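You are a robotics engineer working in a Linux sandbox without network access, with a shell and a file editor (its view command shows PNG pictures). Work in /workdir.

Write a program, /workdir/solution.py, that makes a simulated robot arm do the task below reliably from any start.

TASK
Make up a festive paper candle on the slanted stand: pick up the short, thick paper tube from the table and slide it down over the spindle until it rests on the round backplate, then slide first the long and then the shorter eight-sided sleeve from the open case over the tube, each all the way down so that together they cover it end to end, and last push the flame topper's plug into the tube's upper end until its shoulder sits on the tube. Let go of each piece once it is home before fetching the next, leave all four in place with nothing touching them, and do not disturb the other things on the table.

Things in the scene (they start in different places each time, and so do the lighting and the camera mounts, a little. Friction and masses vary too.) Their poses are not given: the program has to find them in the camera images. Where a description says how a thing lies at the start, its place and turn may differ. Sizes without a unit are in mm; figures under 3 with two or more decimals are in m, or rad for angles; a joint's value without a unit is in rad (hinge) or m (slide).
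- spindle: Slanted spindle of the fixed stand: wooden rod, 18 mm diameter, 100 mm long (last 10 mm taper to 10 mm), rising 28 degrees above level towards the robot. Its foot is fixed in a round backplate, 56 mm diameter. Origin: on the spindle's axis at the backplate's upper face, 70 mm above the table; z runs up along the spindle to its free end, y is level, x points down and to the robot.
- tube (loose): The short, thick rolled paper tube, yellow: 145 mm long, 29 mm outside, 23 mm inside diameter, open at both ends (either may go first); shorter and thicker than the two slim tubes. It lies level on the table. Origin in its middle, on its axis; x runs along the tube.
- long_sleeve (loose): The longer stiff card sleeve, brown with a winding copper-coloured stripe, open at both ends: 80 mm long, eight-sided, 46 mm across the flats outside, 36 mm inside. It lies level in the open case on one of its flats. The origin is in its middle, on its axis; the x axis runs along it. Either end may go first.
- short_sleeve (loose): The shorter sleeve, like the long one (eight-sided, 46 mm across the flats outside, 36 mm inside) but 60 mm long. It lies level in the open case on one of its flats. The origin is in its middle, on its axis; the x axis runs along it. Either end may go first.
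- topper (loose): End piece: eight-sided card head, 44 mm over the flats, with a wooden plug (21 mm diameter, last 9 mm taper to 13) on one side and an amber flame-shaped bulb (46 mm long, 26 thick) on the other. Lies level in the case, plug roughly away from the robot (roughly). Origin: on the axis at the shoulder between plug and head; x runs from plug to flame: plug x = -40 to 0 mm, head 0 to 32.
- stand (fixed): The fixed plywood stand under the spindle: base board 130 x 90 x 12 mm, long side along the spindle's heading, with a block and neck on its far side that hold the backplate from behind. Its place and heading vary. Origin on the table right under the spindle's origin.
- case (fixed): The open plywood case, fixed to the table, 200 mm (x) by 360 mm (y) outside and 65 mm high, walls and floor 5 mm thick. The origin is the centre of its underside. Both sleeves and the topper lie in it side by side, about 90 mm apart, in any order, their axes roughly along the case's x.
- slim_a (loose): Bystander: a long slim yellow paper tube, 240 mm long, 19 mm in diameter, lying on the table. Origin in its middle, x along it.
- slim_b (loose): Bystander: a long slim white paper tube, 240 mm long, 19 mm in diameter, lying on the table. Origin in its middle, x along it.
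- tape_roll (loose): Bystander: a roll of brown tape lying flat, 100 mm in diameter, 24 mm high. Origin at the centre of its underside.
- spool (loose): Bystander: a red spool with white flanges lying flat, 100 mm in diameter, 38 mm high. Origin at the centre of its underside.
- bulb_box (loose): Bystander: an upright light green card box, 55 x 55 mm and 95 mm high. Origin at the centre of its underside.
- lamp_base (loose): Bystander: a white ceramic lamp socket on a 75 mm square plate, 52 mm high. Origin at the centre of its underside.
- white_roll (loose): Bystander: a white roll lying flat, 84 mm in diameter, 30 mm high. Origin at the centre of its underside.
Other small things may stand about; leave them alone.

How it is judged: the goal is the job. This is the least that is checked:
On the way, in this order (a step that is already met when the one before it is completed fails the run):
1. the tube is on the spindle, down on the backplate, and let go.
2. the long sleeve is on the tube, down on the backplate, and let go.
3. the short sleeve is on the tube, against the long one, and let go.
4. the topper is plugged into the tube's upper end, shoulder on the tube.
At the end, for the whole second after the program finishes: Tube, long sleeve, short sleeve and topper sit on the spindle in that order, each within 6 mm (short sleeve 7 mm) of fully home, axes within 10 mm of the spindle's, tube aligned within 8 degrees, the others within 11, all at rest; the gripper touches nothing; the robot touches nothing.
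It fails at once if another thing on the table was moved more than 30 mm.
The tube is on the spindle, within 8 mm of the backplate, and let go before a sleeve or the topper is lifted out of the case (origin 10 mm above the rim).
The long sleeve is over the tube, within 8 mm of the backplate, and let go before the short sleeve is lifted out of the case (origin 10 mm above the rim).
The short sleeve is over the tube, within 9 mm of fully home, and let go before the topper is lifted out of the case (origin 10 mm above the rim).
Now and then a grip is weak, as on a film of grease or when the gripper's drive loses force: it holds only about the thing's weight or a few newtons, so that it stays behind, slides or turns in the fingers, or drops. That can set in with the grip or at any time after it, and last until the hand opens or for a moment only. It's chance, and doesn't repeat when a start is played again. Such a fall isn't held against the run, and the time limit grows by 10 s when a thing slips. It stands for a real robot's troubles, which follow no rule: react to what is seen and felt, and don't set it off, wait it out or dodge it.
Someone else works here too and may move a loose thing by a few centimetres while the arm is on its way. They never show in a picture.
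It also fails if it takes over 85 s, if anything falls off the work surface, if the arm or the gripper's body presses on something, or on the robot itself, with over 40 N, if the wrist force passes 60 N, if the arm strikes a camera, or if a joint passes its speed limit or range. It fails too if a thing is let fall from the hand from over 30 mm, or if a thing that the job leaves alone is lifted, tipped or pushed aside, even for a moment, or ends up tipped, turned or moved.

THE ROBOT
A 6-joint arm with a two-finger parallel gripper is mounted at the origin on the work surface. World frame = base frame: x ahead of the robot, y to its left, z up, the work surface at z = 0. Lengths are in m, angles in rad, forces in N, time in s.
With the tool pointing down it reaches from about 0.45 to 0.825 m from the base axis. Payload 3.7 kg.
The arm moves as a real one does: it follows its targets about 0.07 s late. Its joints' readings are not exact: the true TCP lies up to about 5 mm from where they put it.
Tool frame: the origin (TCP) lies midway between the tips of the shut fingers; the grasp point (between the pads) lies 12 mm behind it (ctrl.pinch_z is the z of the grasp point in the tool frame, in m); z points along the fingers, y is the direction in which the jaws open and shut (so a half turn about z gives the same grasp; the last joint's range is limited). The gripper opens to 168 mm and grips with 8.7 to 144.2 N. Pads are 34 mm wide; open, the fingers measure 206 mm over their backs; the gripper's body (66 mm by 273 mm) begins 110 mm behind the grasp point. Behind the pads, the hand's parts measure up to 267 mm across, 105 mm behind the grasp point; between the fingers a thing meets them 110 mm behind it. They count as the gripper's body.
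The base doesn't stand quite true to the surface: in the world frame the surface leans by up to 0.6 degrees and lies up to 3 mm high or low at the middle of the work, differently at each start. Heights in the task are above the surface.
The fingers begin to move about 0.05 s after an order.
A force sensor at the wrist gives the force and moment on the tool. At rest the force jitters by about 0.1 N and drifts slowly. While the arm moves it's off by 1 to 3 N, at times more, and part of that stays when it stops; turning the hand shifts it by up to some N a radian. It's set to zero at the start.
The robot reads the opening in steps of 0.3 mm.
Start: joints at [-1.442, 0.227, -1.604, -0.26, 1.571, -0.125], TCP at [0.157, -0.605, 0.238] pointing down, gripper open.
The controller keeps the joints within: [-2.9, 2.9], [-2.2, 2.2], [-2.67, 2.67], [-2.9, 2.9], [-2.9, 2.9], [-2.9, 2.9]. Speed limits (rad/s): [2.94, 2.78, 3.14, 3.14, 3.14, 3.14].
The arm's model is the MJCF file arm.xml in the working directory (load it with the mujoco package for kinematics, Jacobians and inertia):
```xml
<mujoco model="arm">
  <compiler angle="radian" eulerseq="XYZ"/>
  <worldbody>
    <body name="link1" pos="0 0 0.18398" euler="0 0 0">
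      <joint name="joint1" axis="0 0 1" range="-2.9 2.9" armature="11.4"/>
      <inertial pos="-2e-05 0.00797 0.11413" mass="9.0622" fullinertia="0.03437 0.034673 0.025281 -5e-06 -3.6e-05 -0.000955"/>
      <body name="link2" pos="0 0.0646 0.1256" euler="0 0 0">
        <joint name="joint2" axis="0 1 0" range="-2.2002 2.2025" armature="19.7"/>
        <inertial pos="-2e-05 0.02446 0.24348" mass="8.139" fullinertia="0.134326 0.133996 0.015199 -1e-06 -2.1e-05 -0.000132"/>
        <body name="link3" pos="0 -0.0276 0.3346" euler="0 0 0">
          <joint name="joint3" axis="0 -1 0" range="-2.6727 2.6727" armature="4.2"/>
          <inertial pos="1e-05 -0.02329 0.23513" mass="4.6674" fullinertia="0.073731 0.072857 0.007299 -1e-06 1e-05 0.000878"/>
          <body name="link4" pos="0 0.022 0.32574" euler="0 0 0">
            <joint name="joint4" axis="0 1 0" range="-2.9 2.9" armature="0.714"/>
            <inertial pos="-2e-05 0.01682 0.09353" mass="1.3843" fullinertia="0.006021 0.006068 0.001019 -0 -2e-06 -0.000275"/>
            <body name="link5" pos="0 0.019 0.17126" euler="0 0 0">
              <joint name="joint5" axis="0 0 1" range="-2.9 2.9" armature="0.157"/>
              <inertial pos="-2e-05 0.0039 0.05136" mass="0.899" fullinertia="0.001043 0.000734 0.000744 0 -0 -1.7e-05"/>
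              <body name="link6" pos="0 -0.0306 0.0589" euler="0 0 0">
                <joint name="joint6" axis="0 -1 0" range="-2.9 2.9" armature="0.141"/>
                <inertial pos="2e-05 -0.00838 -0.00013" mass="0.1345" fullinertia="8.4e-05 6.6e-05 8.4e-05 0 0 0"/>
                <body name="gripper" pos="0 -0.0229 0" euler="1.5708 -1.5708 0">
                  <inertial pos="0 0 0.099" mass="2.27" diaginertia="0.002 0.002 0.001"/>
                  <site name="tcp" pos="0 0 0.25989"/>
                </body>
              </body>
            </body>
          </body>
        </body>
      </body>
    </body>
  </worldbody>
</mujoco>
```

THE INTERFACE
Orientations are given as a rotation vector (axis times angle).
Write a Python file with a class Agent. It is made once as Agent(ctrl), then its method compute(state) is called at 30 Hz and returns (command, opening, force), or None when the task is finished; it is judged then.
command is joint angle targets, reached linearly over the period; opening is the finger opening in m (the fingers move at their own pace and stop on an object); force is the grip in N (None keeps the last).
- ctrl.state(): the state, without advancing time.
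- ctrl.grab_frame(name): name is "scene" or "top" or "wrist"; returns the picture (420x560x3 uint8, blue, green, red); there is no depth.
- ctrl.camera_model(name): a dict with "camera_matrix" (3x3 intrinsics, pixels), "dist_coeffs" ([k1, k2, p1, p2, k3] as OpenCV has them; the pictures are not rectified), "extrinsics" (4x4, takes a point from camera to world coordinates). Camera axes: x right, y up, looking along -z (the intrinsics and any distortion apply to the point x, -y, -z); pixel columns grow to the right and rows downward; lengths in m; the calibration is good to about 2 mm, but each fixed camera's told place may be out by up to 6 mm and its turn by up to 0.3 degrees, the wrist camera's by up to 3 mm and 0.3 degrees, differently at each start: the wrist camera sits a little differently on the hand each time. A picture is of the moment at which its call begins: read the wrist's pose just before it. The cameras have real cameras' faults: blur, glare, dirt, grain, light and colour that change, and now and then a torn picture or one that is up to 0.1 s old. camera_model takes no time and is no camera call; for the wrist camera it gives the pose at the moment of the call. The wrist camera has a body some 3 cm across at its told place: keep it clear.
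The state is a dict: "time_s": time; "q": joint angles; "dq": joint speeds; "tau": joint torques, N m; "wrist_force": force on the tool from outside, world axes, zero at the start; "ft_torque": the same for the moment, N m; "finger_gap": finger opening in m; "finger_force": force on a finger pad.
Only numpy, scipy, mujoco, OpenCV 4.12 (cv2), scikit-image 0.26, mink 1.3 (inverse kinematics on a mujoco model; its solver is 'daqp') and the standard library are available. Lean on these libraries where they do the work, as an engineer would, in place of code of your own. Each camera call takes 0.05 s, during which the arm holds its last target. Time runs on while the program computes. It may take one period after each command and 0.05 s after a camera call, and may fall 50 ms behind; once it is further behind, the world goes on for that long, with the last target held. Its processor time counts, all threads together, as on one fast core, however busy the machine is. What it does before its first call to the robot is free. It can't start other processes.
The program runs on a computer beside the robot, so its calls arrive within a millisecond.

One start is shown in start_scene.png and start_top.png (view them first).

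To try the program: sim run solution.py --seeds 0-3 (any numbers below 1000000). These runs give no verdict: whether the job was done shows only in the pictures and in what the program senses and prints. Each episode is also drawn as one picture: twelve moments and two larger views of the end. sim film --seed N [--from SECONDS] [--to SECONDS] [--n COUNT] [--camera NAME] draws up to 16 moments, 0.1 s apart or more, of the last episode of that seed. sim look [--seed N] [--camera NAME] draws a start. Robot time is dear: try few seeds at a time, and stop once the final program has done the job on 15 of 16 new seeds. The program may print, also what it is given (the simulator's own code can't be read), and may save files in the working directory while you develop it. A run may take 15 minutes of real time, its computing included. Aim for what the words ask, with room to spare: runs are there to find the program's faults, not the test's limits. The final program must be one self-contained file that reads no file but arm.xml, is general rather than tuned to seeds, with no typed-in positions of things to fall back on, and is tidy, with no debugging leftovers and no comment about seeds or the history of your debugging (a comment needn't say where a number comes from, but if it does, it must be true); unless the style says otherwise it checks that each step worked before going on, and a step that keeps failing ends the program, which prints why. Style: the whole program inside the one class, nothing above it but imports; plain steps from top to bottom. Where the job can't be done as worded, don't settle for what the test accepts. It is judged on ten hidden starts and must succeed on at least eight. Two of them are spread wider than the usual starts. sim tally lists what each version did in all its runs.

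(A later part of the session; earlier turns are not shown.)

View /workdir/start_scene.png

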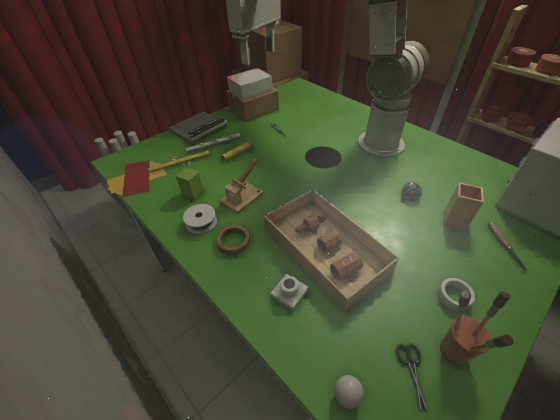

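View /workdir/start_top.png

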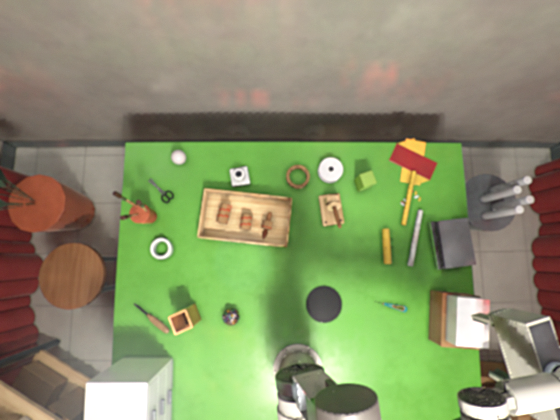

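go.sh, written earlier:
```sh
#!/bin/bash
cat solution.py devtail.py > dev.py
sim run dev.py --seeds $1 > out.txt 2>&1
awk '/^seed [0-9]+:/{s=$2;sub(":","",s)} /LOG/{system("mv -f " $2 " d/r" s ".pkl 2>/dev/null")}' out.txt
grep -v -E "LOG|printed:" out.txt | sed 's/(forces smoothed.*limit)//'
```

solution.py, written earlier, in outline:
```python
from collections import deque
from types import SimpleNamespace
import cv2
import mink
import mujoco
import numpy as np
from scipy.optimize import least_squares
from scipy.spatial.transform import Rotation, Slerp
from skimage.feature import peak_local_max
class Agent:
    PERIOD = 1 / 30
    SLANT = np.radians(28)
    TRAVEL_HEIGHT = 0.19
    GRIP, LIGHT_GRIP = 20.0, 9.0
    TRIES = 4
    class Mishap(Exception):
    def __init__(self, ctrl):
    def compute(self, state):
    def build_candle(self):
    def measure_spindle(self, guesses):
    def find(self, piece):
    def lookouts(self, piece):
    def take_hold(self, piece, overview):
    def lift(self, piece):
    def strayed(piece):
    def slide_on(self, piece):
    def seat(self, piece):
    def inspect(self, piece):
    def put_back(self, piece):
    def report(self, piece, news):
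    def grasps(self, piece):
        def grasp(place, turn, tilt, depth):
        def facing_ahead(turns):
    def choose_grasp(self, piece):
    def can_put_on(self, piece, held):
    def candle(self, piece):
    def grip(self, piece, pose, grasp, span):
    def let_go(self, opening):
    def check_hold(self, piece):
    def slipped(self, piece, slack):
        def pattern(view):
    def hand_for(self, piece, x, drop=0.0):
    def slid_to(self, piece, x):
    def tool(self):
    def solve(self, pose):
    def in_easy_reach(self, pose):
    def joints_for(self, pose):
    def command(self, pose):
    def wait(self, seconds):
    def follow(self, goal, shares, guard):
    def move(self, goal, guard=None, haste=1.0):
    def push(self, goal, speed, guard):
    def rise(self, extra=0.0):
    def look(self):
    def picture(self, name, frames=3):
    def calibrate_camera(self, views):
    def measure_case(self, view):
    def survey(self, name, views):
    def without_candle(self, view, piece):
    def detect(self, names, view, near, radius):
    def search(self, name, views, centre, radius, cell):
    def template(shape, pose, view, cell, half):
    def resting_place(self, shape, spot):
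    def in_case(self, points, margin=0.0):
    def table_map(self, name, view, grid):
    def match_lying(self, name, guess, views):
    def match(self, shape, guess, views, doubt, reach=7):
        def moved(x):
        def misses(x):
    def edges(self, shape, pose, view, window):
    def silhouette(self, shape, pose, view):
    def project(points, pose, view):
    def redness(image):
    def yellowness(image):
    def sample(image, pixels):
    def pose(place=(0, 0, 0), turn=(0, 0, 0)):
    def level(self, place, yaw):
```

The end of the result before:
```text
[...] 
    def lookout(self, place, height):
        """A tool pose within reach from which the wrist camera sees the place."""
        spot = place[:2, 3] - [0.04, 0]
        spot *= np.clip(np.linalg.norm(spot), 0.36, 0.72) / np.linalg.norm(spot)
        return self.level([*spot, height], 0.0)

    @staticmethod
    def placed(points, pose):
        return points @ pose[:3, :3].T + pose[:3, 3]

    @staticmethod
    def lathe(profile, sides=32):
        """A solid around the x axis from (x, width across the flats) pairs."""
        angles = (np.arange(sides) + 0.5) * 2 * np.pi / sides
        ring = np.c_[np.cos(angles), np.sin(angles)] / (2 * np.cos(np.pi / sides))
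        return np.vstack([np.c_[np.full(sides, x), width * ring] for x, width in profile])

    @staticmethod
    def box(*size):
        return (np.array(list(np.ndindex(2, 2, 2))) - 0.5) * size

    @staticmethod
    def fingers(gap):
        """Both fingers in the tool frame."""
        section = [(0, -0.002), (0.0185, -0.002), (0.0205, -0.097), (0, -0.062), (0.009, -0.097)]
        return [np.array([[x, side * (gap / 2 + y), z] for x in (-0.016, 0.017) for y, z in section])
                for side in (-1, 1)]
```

```bash
cd /workdir && sim run solution.py --seeds 104-109
```

View /workdir/pics/film_70_100.png

```text
seed 104: ran (58.01 s, 3.73 s of it while the program computed)
  peaks (forces smoothed over 0.04 s; joint_speed as a share of its limit): {'wrist_N': 18.07, 'joint_speed': 0.61}
  printed:
    19.6 s: the tube is home.
    32.4 s: the long sleeve is home.
    44.6 s: the short sleeve is home.
    56.6 s: the topper is home.
seed 105: ran (57.22 s, 2.77 s of it while the program computed)
  peaks (forces smoothed over 0.04 s; joint_speed as a share of its limit): {'wrist_N': 21.29, 'joint_speed': 0.64}; upsets: ['tube was moved 29 mm at 7.2 s']
  printed:
    19.0 s: the tube is home.
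    31.4 s: the long sleeve is home.
    43.5 s: the short sleeve is home.
    55.8 s: the topper is home.
seed 106: ran (57.78 s, 3.33 s of it while the program computed)
  peaks (forces smoothed over 0.04 s; joint_speed as a share of its limit): {'wrist_N': 15.73, 'joint_speed': 0.6}
  printed:
    19.3 s: the tube is home.
    32.6 s: the long sleeve is home.
    44.4 s: the short sleeve is home.
    56.3 s: the topper is home.
seed 107: ran (57.88 s, 3.07 s of it while the program computed)
  peaks (forces smoothed over 0.04 s; joint_speed as a share of its limit): {'wrist_N': 20.18, 'joint_speed': 0.57}
  printed:
    18.7 s: the tube is home.
    31.3 s: the long sleeve is home.
    43.9 s: the short sleeve is home.
    56.4 s: the topper is home.
seed 108: ran (57.66 s, 3.81 s of it while the program computed)
  peaks (forces smoothed over 0.04 s; joint_speed as a share of its limit): {'wrist_N': 21.72, 'joint_speed': 0.53}; upsets: ['tube was moved 27 mm at 1.9 s']
  printed:
    18.5 s: the tube is home.
    31.3 s: the long sleeve is home.
    44.0 s: the short sleeve is home.
    56.2 s: the topper is home.
seed 109: ran (56.75 s, 2.83 s of it while the program computed)
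  peaks (forces smoothed over 0.04 s; joint_speed as a share of its limit): {'wrist_N': 13.42, 'joint_speed': 0.61}
  printed:
    19.0 s: the tube is home.
    31.6 s: the long sleeve is home.
    43.3 s: the short sleeve is home.
    55.3 s: the topper is home.
seed 104 drawn, picture: /workdir/pics/film_76_104.png
seed 105 drawn, picture: /workdir/pics/film_76_105.png
seed 106 drawn, picture: /workdir/pics/film_76_106.png
seed 107 drawn, picture: /workdir/pics/film_76_107.png
seed 108 drawn, picture: /workdir/pics/film_76_108.png
seed 109 drawn, picture: /workdir/pics/film_76_109.png
6 run
```

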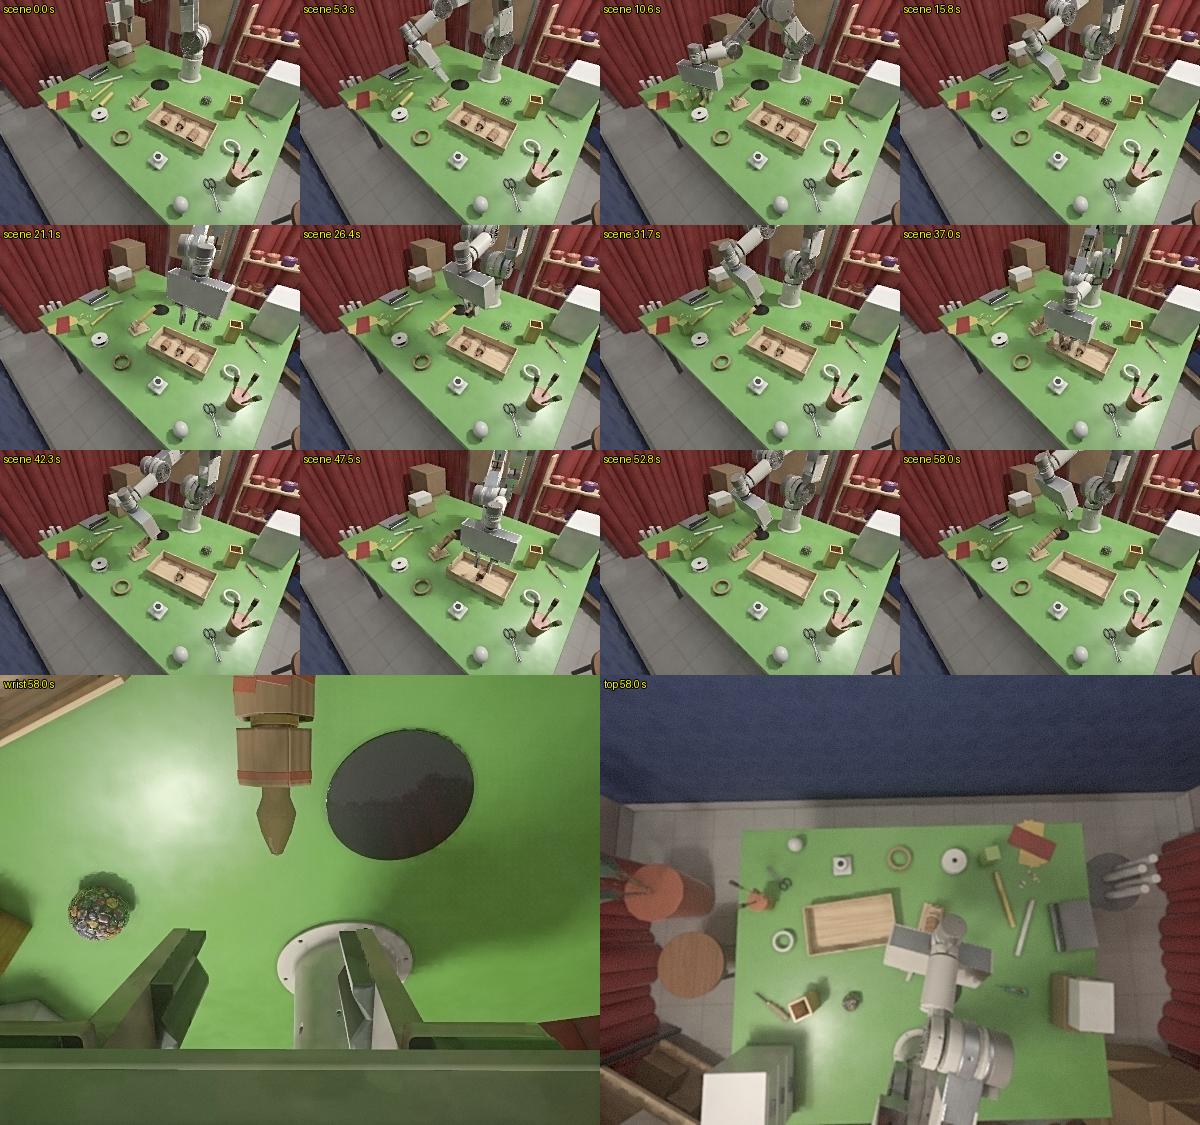

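```bash
cd /workdir && sim run solution.py --seeds 110-115; python3 -c "
import cv2,glob,numpy as np
T=[]
for s in range(100,116):
    f=sorted(glob.glob(f'pics/film_*_{s}.png'))[-1]
    im=cv2.imread(f); c=cv2.resize(im[675:885,170:380],None,fx=1.6,fy=1.6,interpolation=cv2.INTER_CUBIC)
    cv2.putText(c,str(s),(4,320),0,.7,(0,255,255),2);T.append(c)
cv2.imwrite('m.png',np.vstack([np.hstack(T[i:i+4]) for i in range(0,16,4)]))
"
```

View /workdir/m.png

```text
seed 110: ran (57.32 s, 2.77 s of it while the program computed)
  peaks (forces smoothed over 0.04 s; joint_speed as a share of its limit): {'wrist_N': 22.95, 'joint_speed': 0.55}
  printed:
    18.3 s: the tube is home.
    31.4 s: the long sleeve is home.
    43.5 s: the short sleeve is home.
    55.9 s: the topper is home.
seed 111: ran (57.59 s, 2.77 s of it while the program computed)
  peaks (forces smoothed over 0.04 s; joint_speed as a share of its limit): {'wrist_N': 17.09, 'joint_speed': 0.6}
  printed:
    19.1 s: the tube is home.
    31.6 s: the long sleeve is home.
    43.7 s: the short sleeve is home.
    56.1 s: the topper is home.
seed 112: ran (91.66 s, 6.86 s of it while the program computed)
  peaks (forces smoothed over 0.04 s; joint_speed as a share of its limit): {'wrist_N': 25.62, 'joint_speed': 0.62}
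  printed:
    19.1 s: the tube is home.
    32.7 s: the long sleeve is home.
    45.5 s: the short sleeve is home.
    53.5 s: the topper slipped in the fingers.
    64.9 s: the topper slipped in the fingers.
    76.2 s: the topper slipped in the fingers.
    87.6 s: the topper slipped in the fingers.
    Stopped: 4 tries at the topper failed.
seed 113: ran (58.53 s, 2.84 s of it while the program computed)
  peaks (forces smoothed over 0.04 s; joint_speed as a share of its limit): {'wrist_N': 17.96, 'joint_speed': 0.59}
  printed:
    18.8 s: the tube is home.
    31.8 s: the long sleeve is home.
    44.3 s: the short sleeve is home.
    57.1 s: the topper is home.
seed 114: ran (57.98 s, 3.62 s of it while the program computed)
  peaks (forces smoothed over 0.04 s; joint_speed as a share of its limit): {'wrist_N': 18.5, 'joint_speed': 0.59}
  printed:
    18.8 s: the tube is home.
    31.8 s: the long sleeve is home.
    43.9 s: the short sleeve is home.
    56.5 s: the topper is home.
seed 115: ran (59.33 s, 3.91 s of it while the program computed)
  peaks (forces smoothed over 0.04 s; joint_speed as a share of its limit): {'wrist_N': 26.55, 'joint_speed': 0.56}
  printed:
    18.4 s: the tube is home.
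    32.1 s: the long sleeve is home.
    45.1 s: the short sleeve is home.
    57.9 s: the topper is home.
seed 110 drawn, picture: /workdir/pics/film_82_110.png
seed 111 drawn, picture: /workdir/pics/film_82_111.png
seed 112 drawn, picture: /workdir/pics/film_82_112.png
seed 113 drawn, picture: /workdir/pics/film_82_113.png
seed 114 drawn, picture: /workdir/pics/film_82_114.png
seed 115 drawn, picture: /workdir/pics/film_82_115.png
6 run
```

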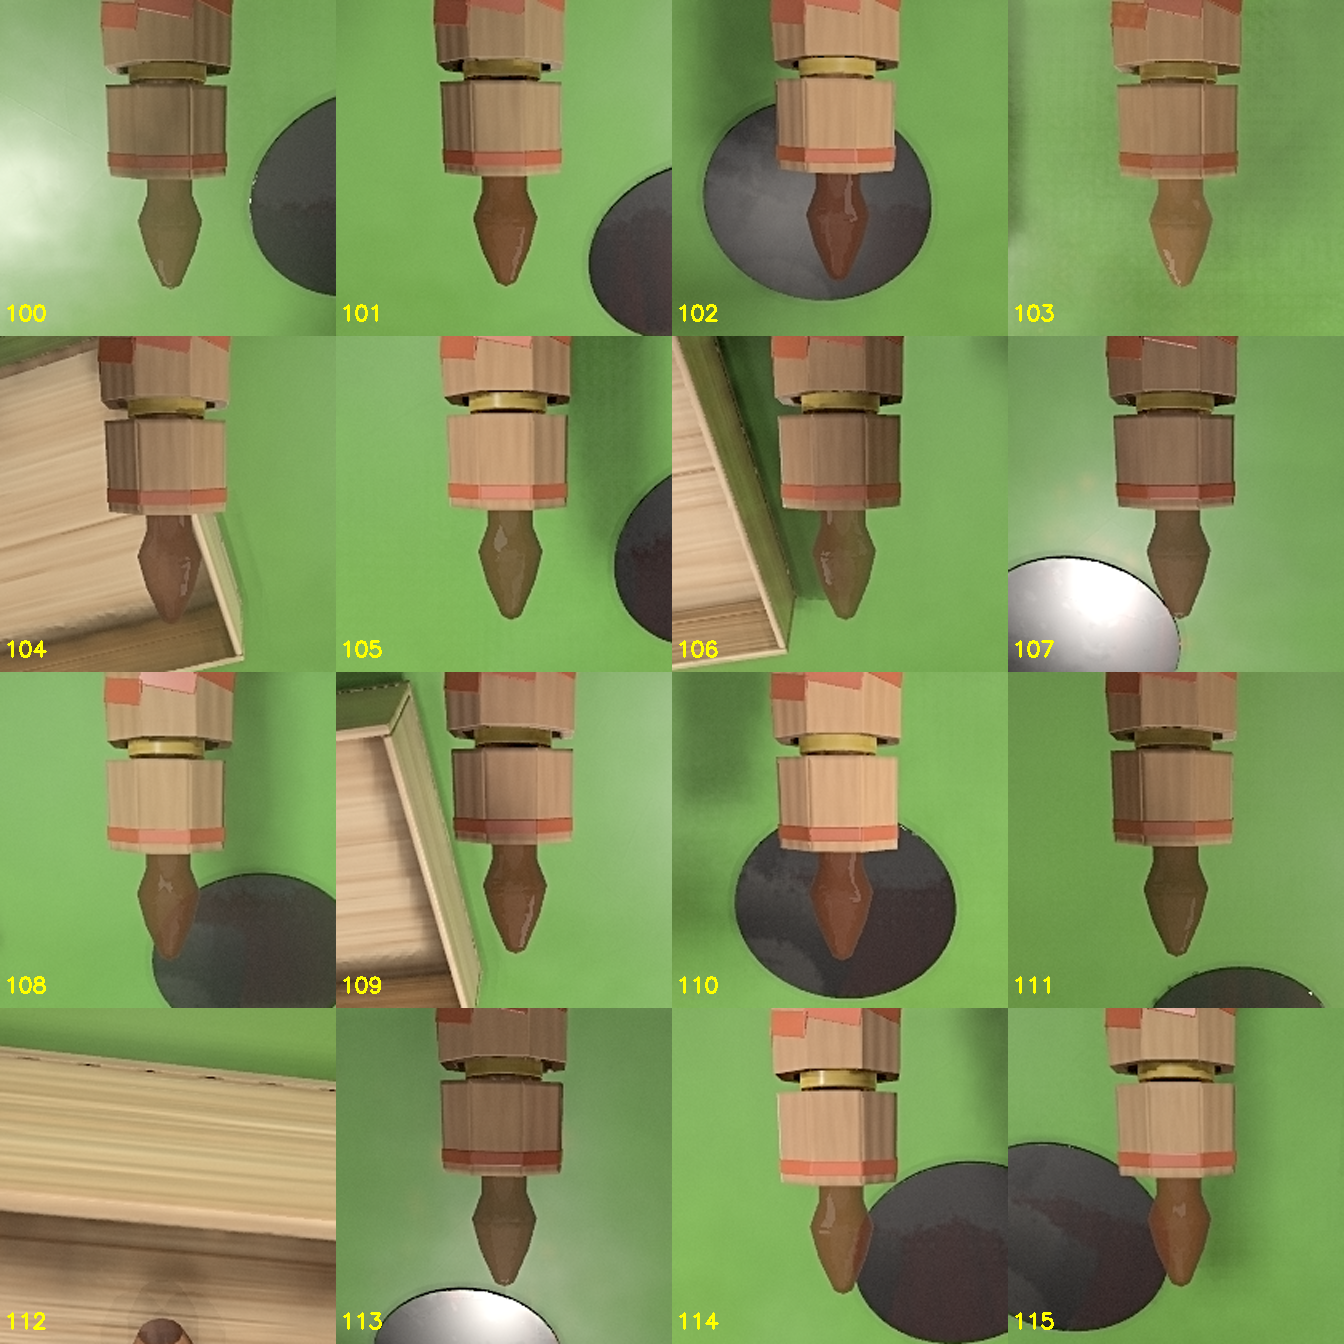

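```bash
cd /workdir && sim film --seed 112 --from 49 --to 54.5 --n 12 --camera wrist; sim tally | tail -30
```

```text
picture: /workdir/pics/part_2_112.png
versions 1-2: 14 runs
version 3, ex2.py: 4 runs, on seeds 0-3; peak wrist force 41 N, highest fall 0 mm, largest shift of a thing to be left alone 1 mm
version 4, dev.py: 2 runs, on seeds 0-1; peak wrist force 82 N, highest fall 0 mm, largest shift of a thing to be left alone 0 mm
version 5, dev.py: 1 runs, on seeds 1; peak wrist force 80 N, highest fall 0 mm, largest shift of a thing to be left alone 0 mm
version 6, dev.py: 2 runs, on seeds 0-1; peak wrist force 18 N, highest fall 1 mm, largest shift of a thing to be left alone 0 mm
version 7, dev.py: 6 runs, on seeds 2-7; peak wrist force 28 N, highest fall 3 mm, largest shift of a thing to be left alone 0 mm
version 8, dev.py: 8 runs, on seeds 2-9; peak wrist force 31 N, highest fall 1 mm, largest shift of a thing to be left alone 0 mm
version 9, dev.py: 5 runs, on seeds 3,5,7,10-11; peak wrist force 31 N, highest fall 1 mm, largest shift of a thing to be left alone 0 mm
version 10, dev.py: 6 runs, on seeds 12-17; peak wrist force 33 N, highest fall 136 mm, largest shift of a thing to be left alone 0 mm
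version 11, dev.py: 5 runs, on seeds 12-16; peak wrist force 41 N, highest fall 131 mm, largest shift of a thing to be left alone 0 mm
version 12, dev.py: 8 runs, on seeds 14,16,18-23; peak wrist force 22 N, highest fall 142 mm, largest shift of a thing to be left alone 0 mm
version 13, dev.py: 5 runs, on seeds 18-19,21,24-25; peak wrist force 21 N, highest fall 143 mm, largest shift of a thing to be left alone 0 mm
version 14, solution.py as it stands: 16 runs, on seeds 100-115; peak wrist force 32 N, highest fall 1 mm, largest shift of a thing to be left alone 9 mm
```

View /workdir/pics/part_2_112.png

View /workdir/pics/film_82_112.png

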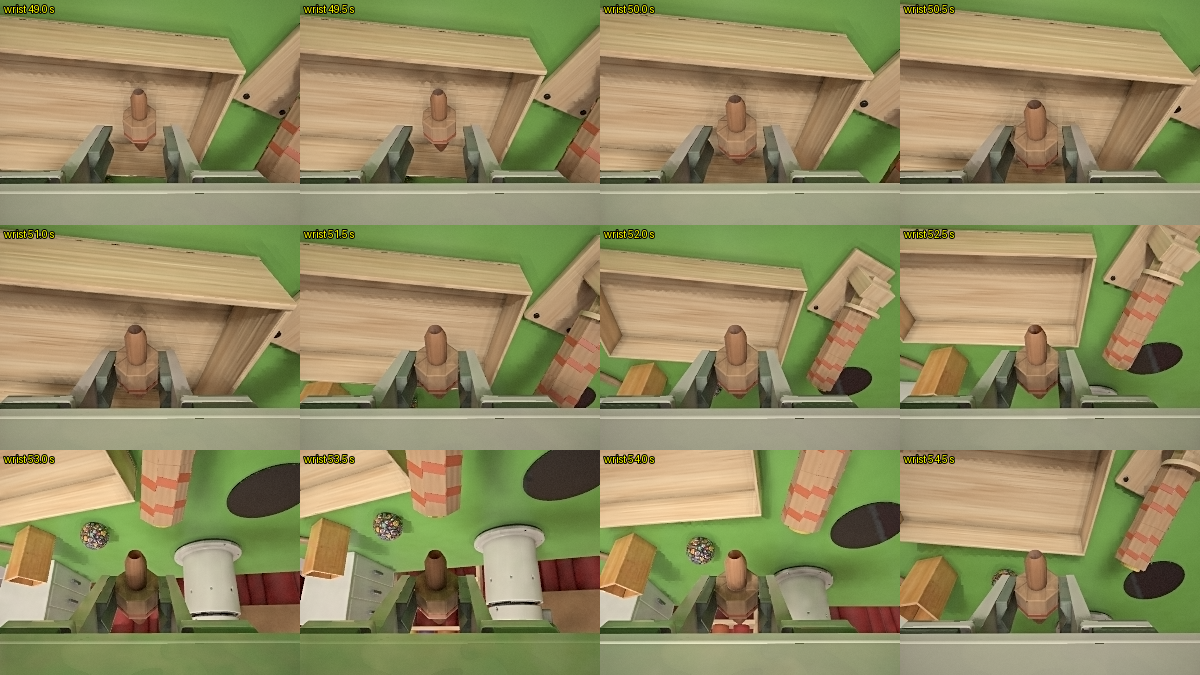

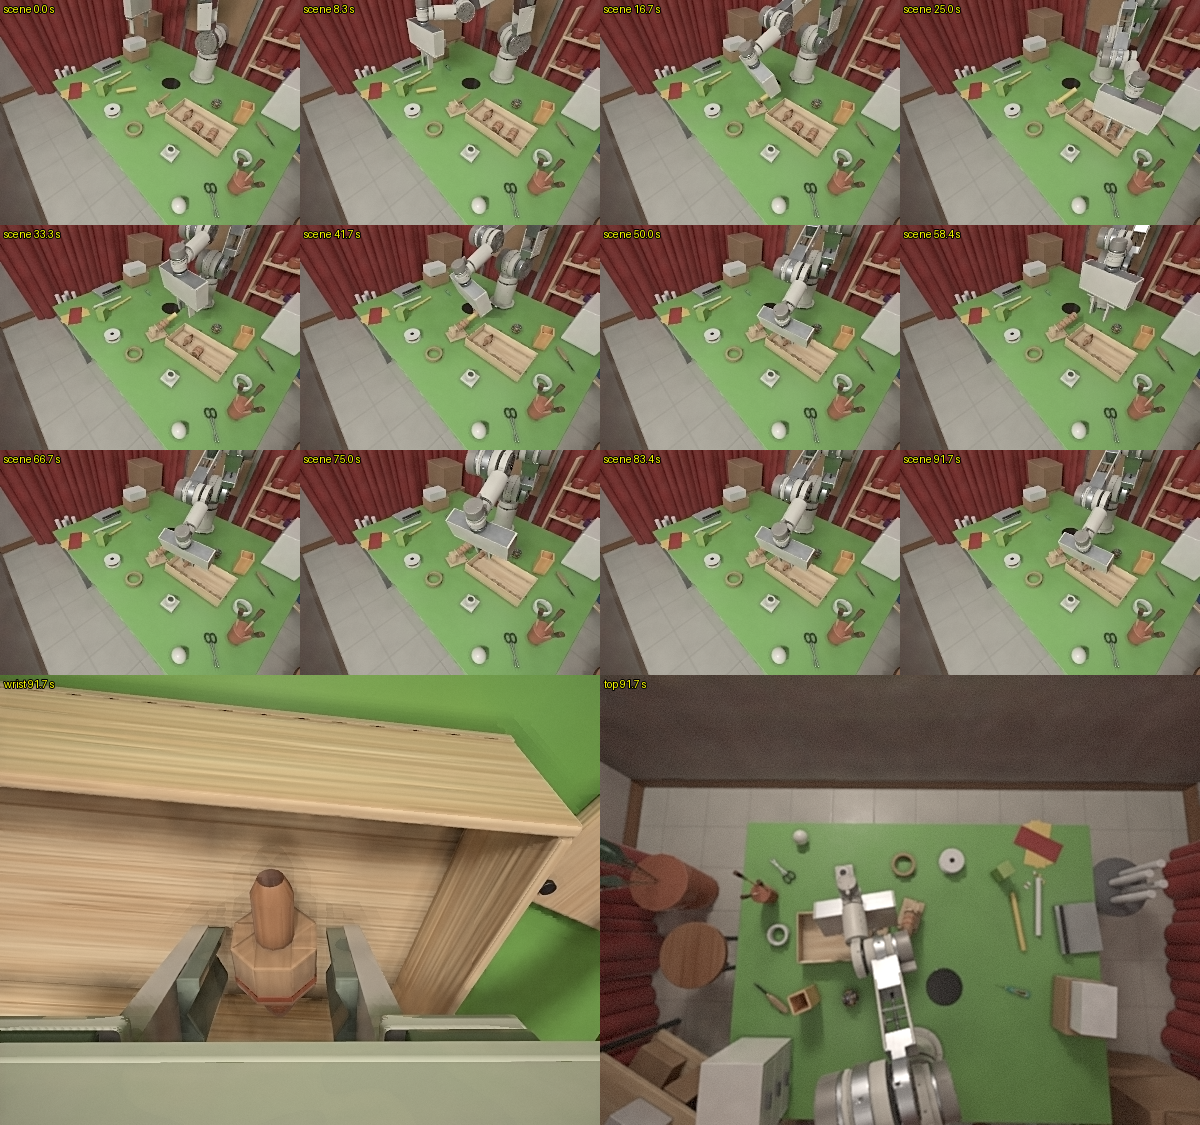

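```bash
cd /workdir && for s in $(seq 100 115); do sim film --seed $s --from 0 --to 24 --n 2 --camera top; done; python3 -c "
import cv2,glob
print(cv2.imread(sorted(glob.glob('pics/part_*_100.png'))[-1]).shape)"; sim --help | head -30
```

```text
picture: /workdir/pics/part_3_100.png
picture: /workdir/pics/part_4_101.png
picture: /workdir/pics/part_5_102.png
picture: /workdir/pics/part_6_103.png
picture: /workdir/pics/part_7_104.png
picture: /workdir/pics/part_8_105.png
picture: /workdir/pics/part_9_106.png
picture: /workdir/pics/part_10_107.png
picture: /workdir/pics/part_11_108.png
picture: /workdir/pics/part_12_109.png
picture: /workdir/pics/part_13_110.png
picture: /workdir/pics/part_14_111.png
picture: /workdir/pics/part_15_112.png
picture: /workdir/pics/part_16_113.png
picture: /workdir/pics/part_17_114.png
picture: /workdir/pics/part_18_115.png
(450, 1200, 3)
usage: sim [-h] {run,look,film,tally} ...

positional arguments:
  {run,look,film,tally}

options:
  -h, --help            show this help message and exit
```

```bash
cd /workdir && python3 -c "
import cv2,glob,numpy as np
T=[]
for i,s in enumerate(range(100,116)):
    im=cv2.imread(f'pics/part_{i+3}_{s}.png').astype(np.float32)
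    a,b=[cv2.GaussianBlur(x,(0,0),.7)[130:400,130:520] for x in (im[:,:600],im[:,600:])]
    b*=np.median(a,(0,1))/np.median(b,(0,1))
    c=np.uint8(np.clip(128+2*(b-a),0,255))
    cv2.putText(c,str(s),(4,20),0,.7,(0,255,255),2);T.append(c)
cv2.imwrite('m.png',np.vstack([np.hstack(T[i:i+4]) for i in range(0,16,4)]))
"
```

View /workdir/m.png

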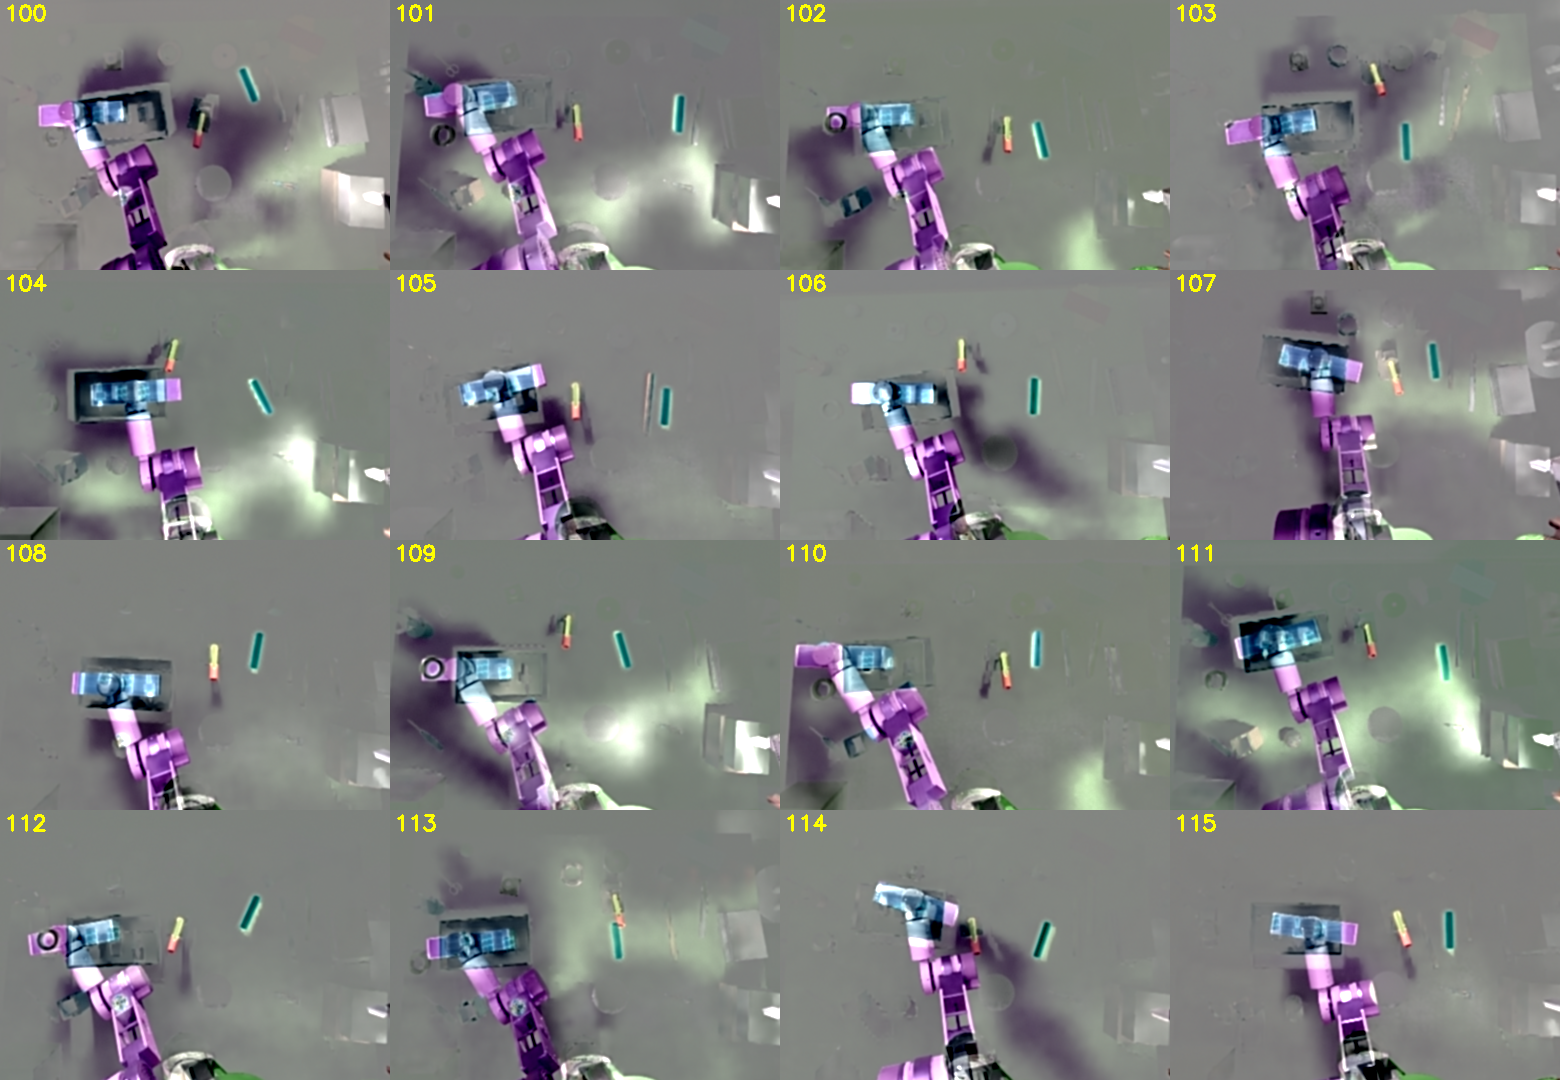

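```bash
cd /workdir && sim film --seed 105 --from 8.5 --to 12.5 --n 12 --camera wrist; cat go.sh devtail.py u.py; ls d; cat show.py vw.py ed.py
```

View /workdir/pics/part_19_105.png

```text
picture: /workdir/pics/part_19_105.png
#!/bin/bash
cat solution.py devtail.py $2 > dev.py
sim run dev.py --seeds $1 > out.txt 2>&1
awk '/^seed [0-9]+:/{s=$2;sub(":","",s)} /LOG/{system("mv -f " $2 " d/r" s ".pkl 2>/dev/null")}' out.txt
grep -v -E "LOG|printed:" out.txt | sed 's/(forces smoothed.*limit)//'

import pickle as _pk, time as _tm
np.set_printoptions(precision=1,suppress=True,linewidth=200)
_Base=Agent
class _Ctl:
    def __init__(s,c): s.c=c
    def __getattr__(s,k): return getattr(s.c,k)
    def grab_frame(s,n):
        s.fr.append(s.c.grab_frame(n));return s.fr[-1]
def _med(f): return f[0] if len(f)<3 else np.maximum(np.minimum(f[0],f[1]),np.minimum(np.maximum(f[0],f[1]),f[2]))
class Agent(_Base):
    def __init__(s,c):
        s.L=dict(views=[],fits=[],ticks=[],notes=[]);super().__init__(_Ctl(c))
    def note(s,*a):
        s.L['notes'].append('%5.1f '%s.state['time_s']+' '.join(str(x if isinstance(x,(str,bool,type(None))) else np.round(np.array(x)*1000,1)) for x in a))
    def picture(s,n,k=3):
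        s.ctrl.fr=[];v=super().picture(n,k);s.ctrl.raw=np.median(s.ctrl.fr,0).astype('u1') if 0 else _med(s.ctrl.fr);v.id=len(s.L['views']);s.L['views'].append(dict(name=n,raw=s.ctrl.raw,model=v.model,camera=v.camera,tool=v.tool,state=s.state));return v
    def match(s,shape,guess,views,doubt,*a,**k):
        p,q=super().match(shape,guess,views,doubt,*a,**k);D=np.linalg.inv(guess)@p
        nm=next((n for n in s.shapes if s.shapes[n] is shape),'?');ids=[getattr(v,'id',len(s.L['views'])-len(views)+i) for i,v in enumerate(views)]
        s.note(f' fit {nm} v{ids} sup {q:.2f}',D[:3,3],np.degrees(cv2.Rodrigues(D[:3,:3])[0].ravel())/1000,'at',p[:3,3])
        s.L['fits'].append((nm,shape,guess,p,q,ids,[v.camera for v in views],doubt));return p,q
    def compute(s,st):
        try: r=super().compute(st)
        except Exception:
            import traceback;print(traceback.format_exc());r=None
        s.L['ticks'].append((st,s.target,s.joints))
        if not hasattr(s,'f'):
            f='d/r_%d.pkl'%(abs(s.L['views'][0]['camera'][0][3])*1e7%1e5);s.f=open(f,'wb');print('LOG',f);s.n={k:0 for k in s.L}
        _pk.dump({k:s.L[k][s.n[k]:] for k in s.L},s.f);s.f.flush();s.n={k:len(s.L[k]) for k in s.L}
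        return r
import numpy as np, cv2, pickle
def proj(cam,P):
    E=np.array(cam['extrinsics']);p=(P.reshape(-1,3)-E[:3,3])@E[:3,:3]*[1,-1,-1]
    return cv2.projectPoints(p,np.zeros(3),np.zeros(3),cam['camera_matrix'],cam['dist_coeffs'])[0].reshape(P.shape[:-1]+(2,))
def rect(im,cam,z,res=.0025):
    X,Y=np.meshgrid(np.arange(.95,.25,-res),np.arange(.65,-.65,-res),indexing='ij')
    uv=proj(cam,np.stack([X,Y,X*0+z],-1)).astype('f4')
    return cv2.remap(im,uv,None,cv2.INTER_CUBIC)
def mosaic(ims,n,f='m.png'):
    ims=list(ims)
    while len(ims)%n: ims.append(ims[0]*0)
    cv2.imwrite(f,np.vstack([np.hstack(ims[i:i+n]) for i in range(0,len(ims),n)]))

def load(s):
    f=open(f'd/r{s}.pkl','rb');L={}
    try:
        while 1:
            for k,v in pickle.load(f).items():L.setdefault(k,[]).extend(v)
    except Exception: return L
r0.pkl
r1.pkl
r10.pkl
r11.pkl
r12.pkl
r13.pkl
r14.pkl
r15.pkl
r16.pkl
r17.pkl
r18.pkl
r19.pkl
r2.pkl
r20.pkl
r21.pkl
r22.pkl
r23.pkl
r24.pkl
r25.pkl
r3.pkl
r4.pkl
r5.pkl
r6.pkl
r7.pkl
r8.pkl
r9.pkl
s0.pkl
s1.pkl
s10.pkl
s11.pkl
s2.pkl
s3.pkl
s4.pkl
s5.pkl
s6.pkl
s7.pkl
s8.pkl
s9.pkl
w0.pkl
w1.pkl
w2.pkl
w3.pkl
import sys,pickle,numpy as np,cv2
from types import SimpleNamespace as NS
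from solution import Agent as A
from u import mosaic
def draw(L,ids=None,k=1,n=4,f='m.png',crop=(0,560,0,360)):
    o=[]
    for i,v in enumerate(L['views']):
        if (ids and i not in ids) or (not ids and v['name']!='wrist'):continue
        im=cv2.resize(v['raw'],None,fx=k,fy=k,interpolation=cv2.INTER_CUBIC)
        for nm,shape,g,p,q,vs,cams,_ in L['fits']:
            if i in vs:
                for s in shape:
                    uv=(A.project(s,p,NS(camera=cams[vs.index(i)],model=v['model']))+.5)*k-.5
                    cv2.polylines(im,[cv2.convexHull(np.int32(uv*16))],True,(255,0,0) if q>.5 else (0,0,255),1,cv2.LINE_AA,4)
                cv2.putText(im,'%s %.2f'%(nm[:2],q),tuple(np.int32(uv.max(0)).tolist()),0,.4,(255,255,255))
        c=[int(x*k) for x in crop];im=im[c[2]:c[3],c[0]:c[1]].copy()
        cv2.putText(im,'v%d %.1fs'%(i,v['state']['time_s']),(5,15),0,.5,(0,255,255));o.append(im)
    mosaic(o,n,f)
if __name__=='__main__':
    L=__import__('u').load(sys.argv[1]);ids=[int(x) for x in sys.argv[2:]]
    if ids: draw(L,ids,1.5,2)
    else: draw(L,None,.7,5,crop=(50,500,0,360))
import sys
from u import *
o=[];p=[]
for a in sys.argv[1:]:
    s,i=a.split(':');im=load(s)['views'][int(i)]['raw'][0:360,150:370]
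    b,g,r=cv2.split(np.log(cv2.GaussianBlur(im.astype('f4'),(0,0),1)+8))
    o.append(cv2.resize(im,None,fx=1.3,fy=1.3));p.append(cv2.resize(cv2.cvtColor(np.clip((r-g-.6*(g-b))*350+80,0,255).astype('u1'),8),None,fx=1.3,fy=1.3))
mosaic(o+p,len(o))
import re
def sub(a,b,f='solution.py'):
    s=open(f).read();assert s.count(a)==1,(s.count(a),a);open(f,'w').write(s.replace(a,b))
def fn(name,new,f='solution.py'):
    s=open(f).read();m=re.search(r'    def %s\(.*?(?=\n    def |\n    @|\n    # ----|\Z)'%name,s,re.S);assert m,name
    open(f,'w').write(s[:m.start()]+(new.strip('\n')+'\n' if new else '')+s[m.end()+(0 if new else 1):])
```

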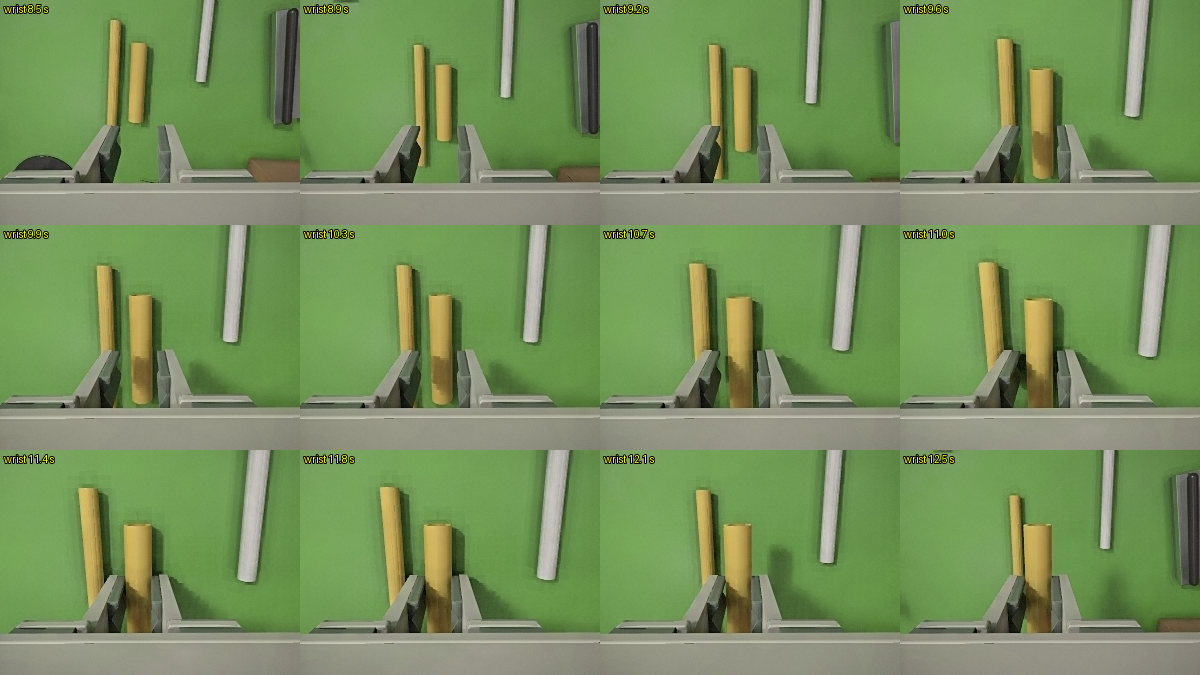

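```bash
cd /workdir && cp solution.py v14.py && cat > room.py <<'E'
from u import *
from solution import Agent as A
from types import SimpleNamespace as NS
T=[]
for s in range(26):
    L=load(s)
    f=next((f for f in L['fits'] if f[0]=='tube' and f[4]>.35),None)
    if f is None: continue
    v=L['views'][f[5][0]];view=NS(image=cv2.GaussianBlur(np.float32(v['raw']),(0,0),.8),camera=f[6][0],model=v['model'])
    ys=np.arange(-.14,.1401,.002);xs=np.arange(.14,-.03,-.002)
    g=np.stack(np.meshgrid(xs,ys,[.005],indexing='ij'),-1)[:,:,0]
    im=A.sample(view.image,A.project(g.reshape(-1,3),f[3],view).reshape(*g.shape[:2],2))
    l=np.log(np.maximum(im,0)+8);hue=l-l.mean(2,keepdims=True)
    d=np.linalg.norm(hue[:,4:]-hue[:,:-4],axis=2);yy=ys[2:-2]
    near=abs(xs)<.025
    prof=np.percentile(d[near],80,axis=0)
    print(s,[round(float(prof[(sg*yy>.023)&(sg*yy<.05)].max()),2) for sg in(-1,1)])
    a=cv2.resize(np.uint8(np.clip(im,0,255)),(260,150));b=cv2.cvtColor(cv2.resize(np.uint8(np.clip(d*600,0,255)),(260,150)),8)
    cv2.putText(a,str(s),(3,15),0,.5,(0,0,255));T.append(np.vstack([a,b]))
mosaic(T,7)
E
python3 room.py
cat > short112.py <<'E'
_B2=Agent
class Agent(_B2):
    def compute(s,st):
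        r=super().compute(st)
        return None if st['time_s']>55 else r
E
./go.sh 112 short112.py
```

View /workdir/m.png

```text
0 [0.02, 0.05]
1 [0.03, 0.05]
2 [0.05, 0.34]
3 [0.02, 0.05]
4 [0.01, 0.02]
5 [0.02, 0.03]
6 [0.06, 0.08]
7 [0.02, 0.08]
8 [0.08, 0.03]
9 [0.07, 0.06]
10 [0.28, 0.03]
11 [0.02, 0.02]
12 [0.08, 0.02]
13 [0.02, 0.03]
14 [0.09, 0.03]
15 [0.03, 0.04]
16 [0.09, 0.02]
17 [0.02, 0.04]
18 [0.04, 0.06]
19 [0.07, 0.02]
20 [0.29, 0.02]
21 [0.02, 0.05]
22 [0.02, 0.06]
23 [0.06, 0.02]
24 [0.03, 0.05]
25 [0.02, 0.02]
seed 112: ran (56.32 s, 3.9 s of it while the program computed)
  peaks : {'wrist_N': 32.09, 'joint_speed': 0.62}
    19.0 s: the tube is home.
    31.9 s: the long sleeve is home.
    44.1 s: the short sleeve is home.
    52.1 s: the topper slipped in the fingers.
seed 112 drawn, picture: /workdir/pics/film_83_112.png
1 run
```

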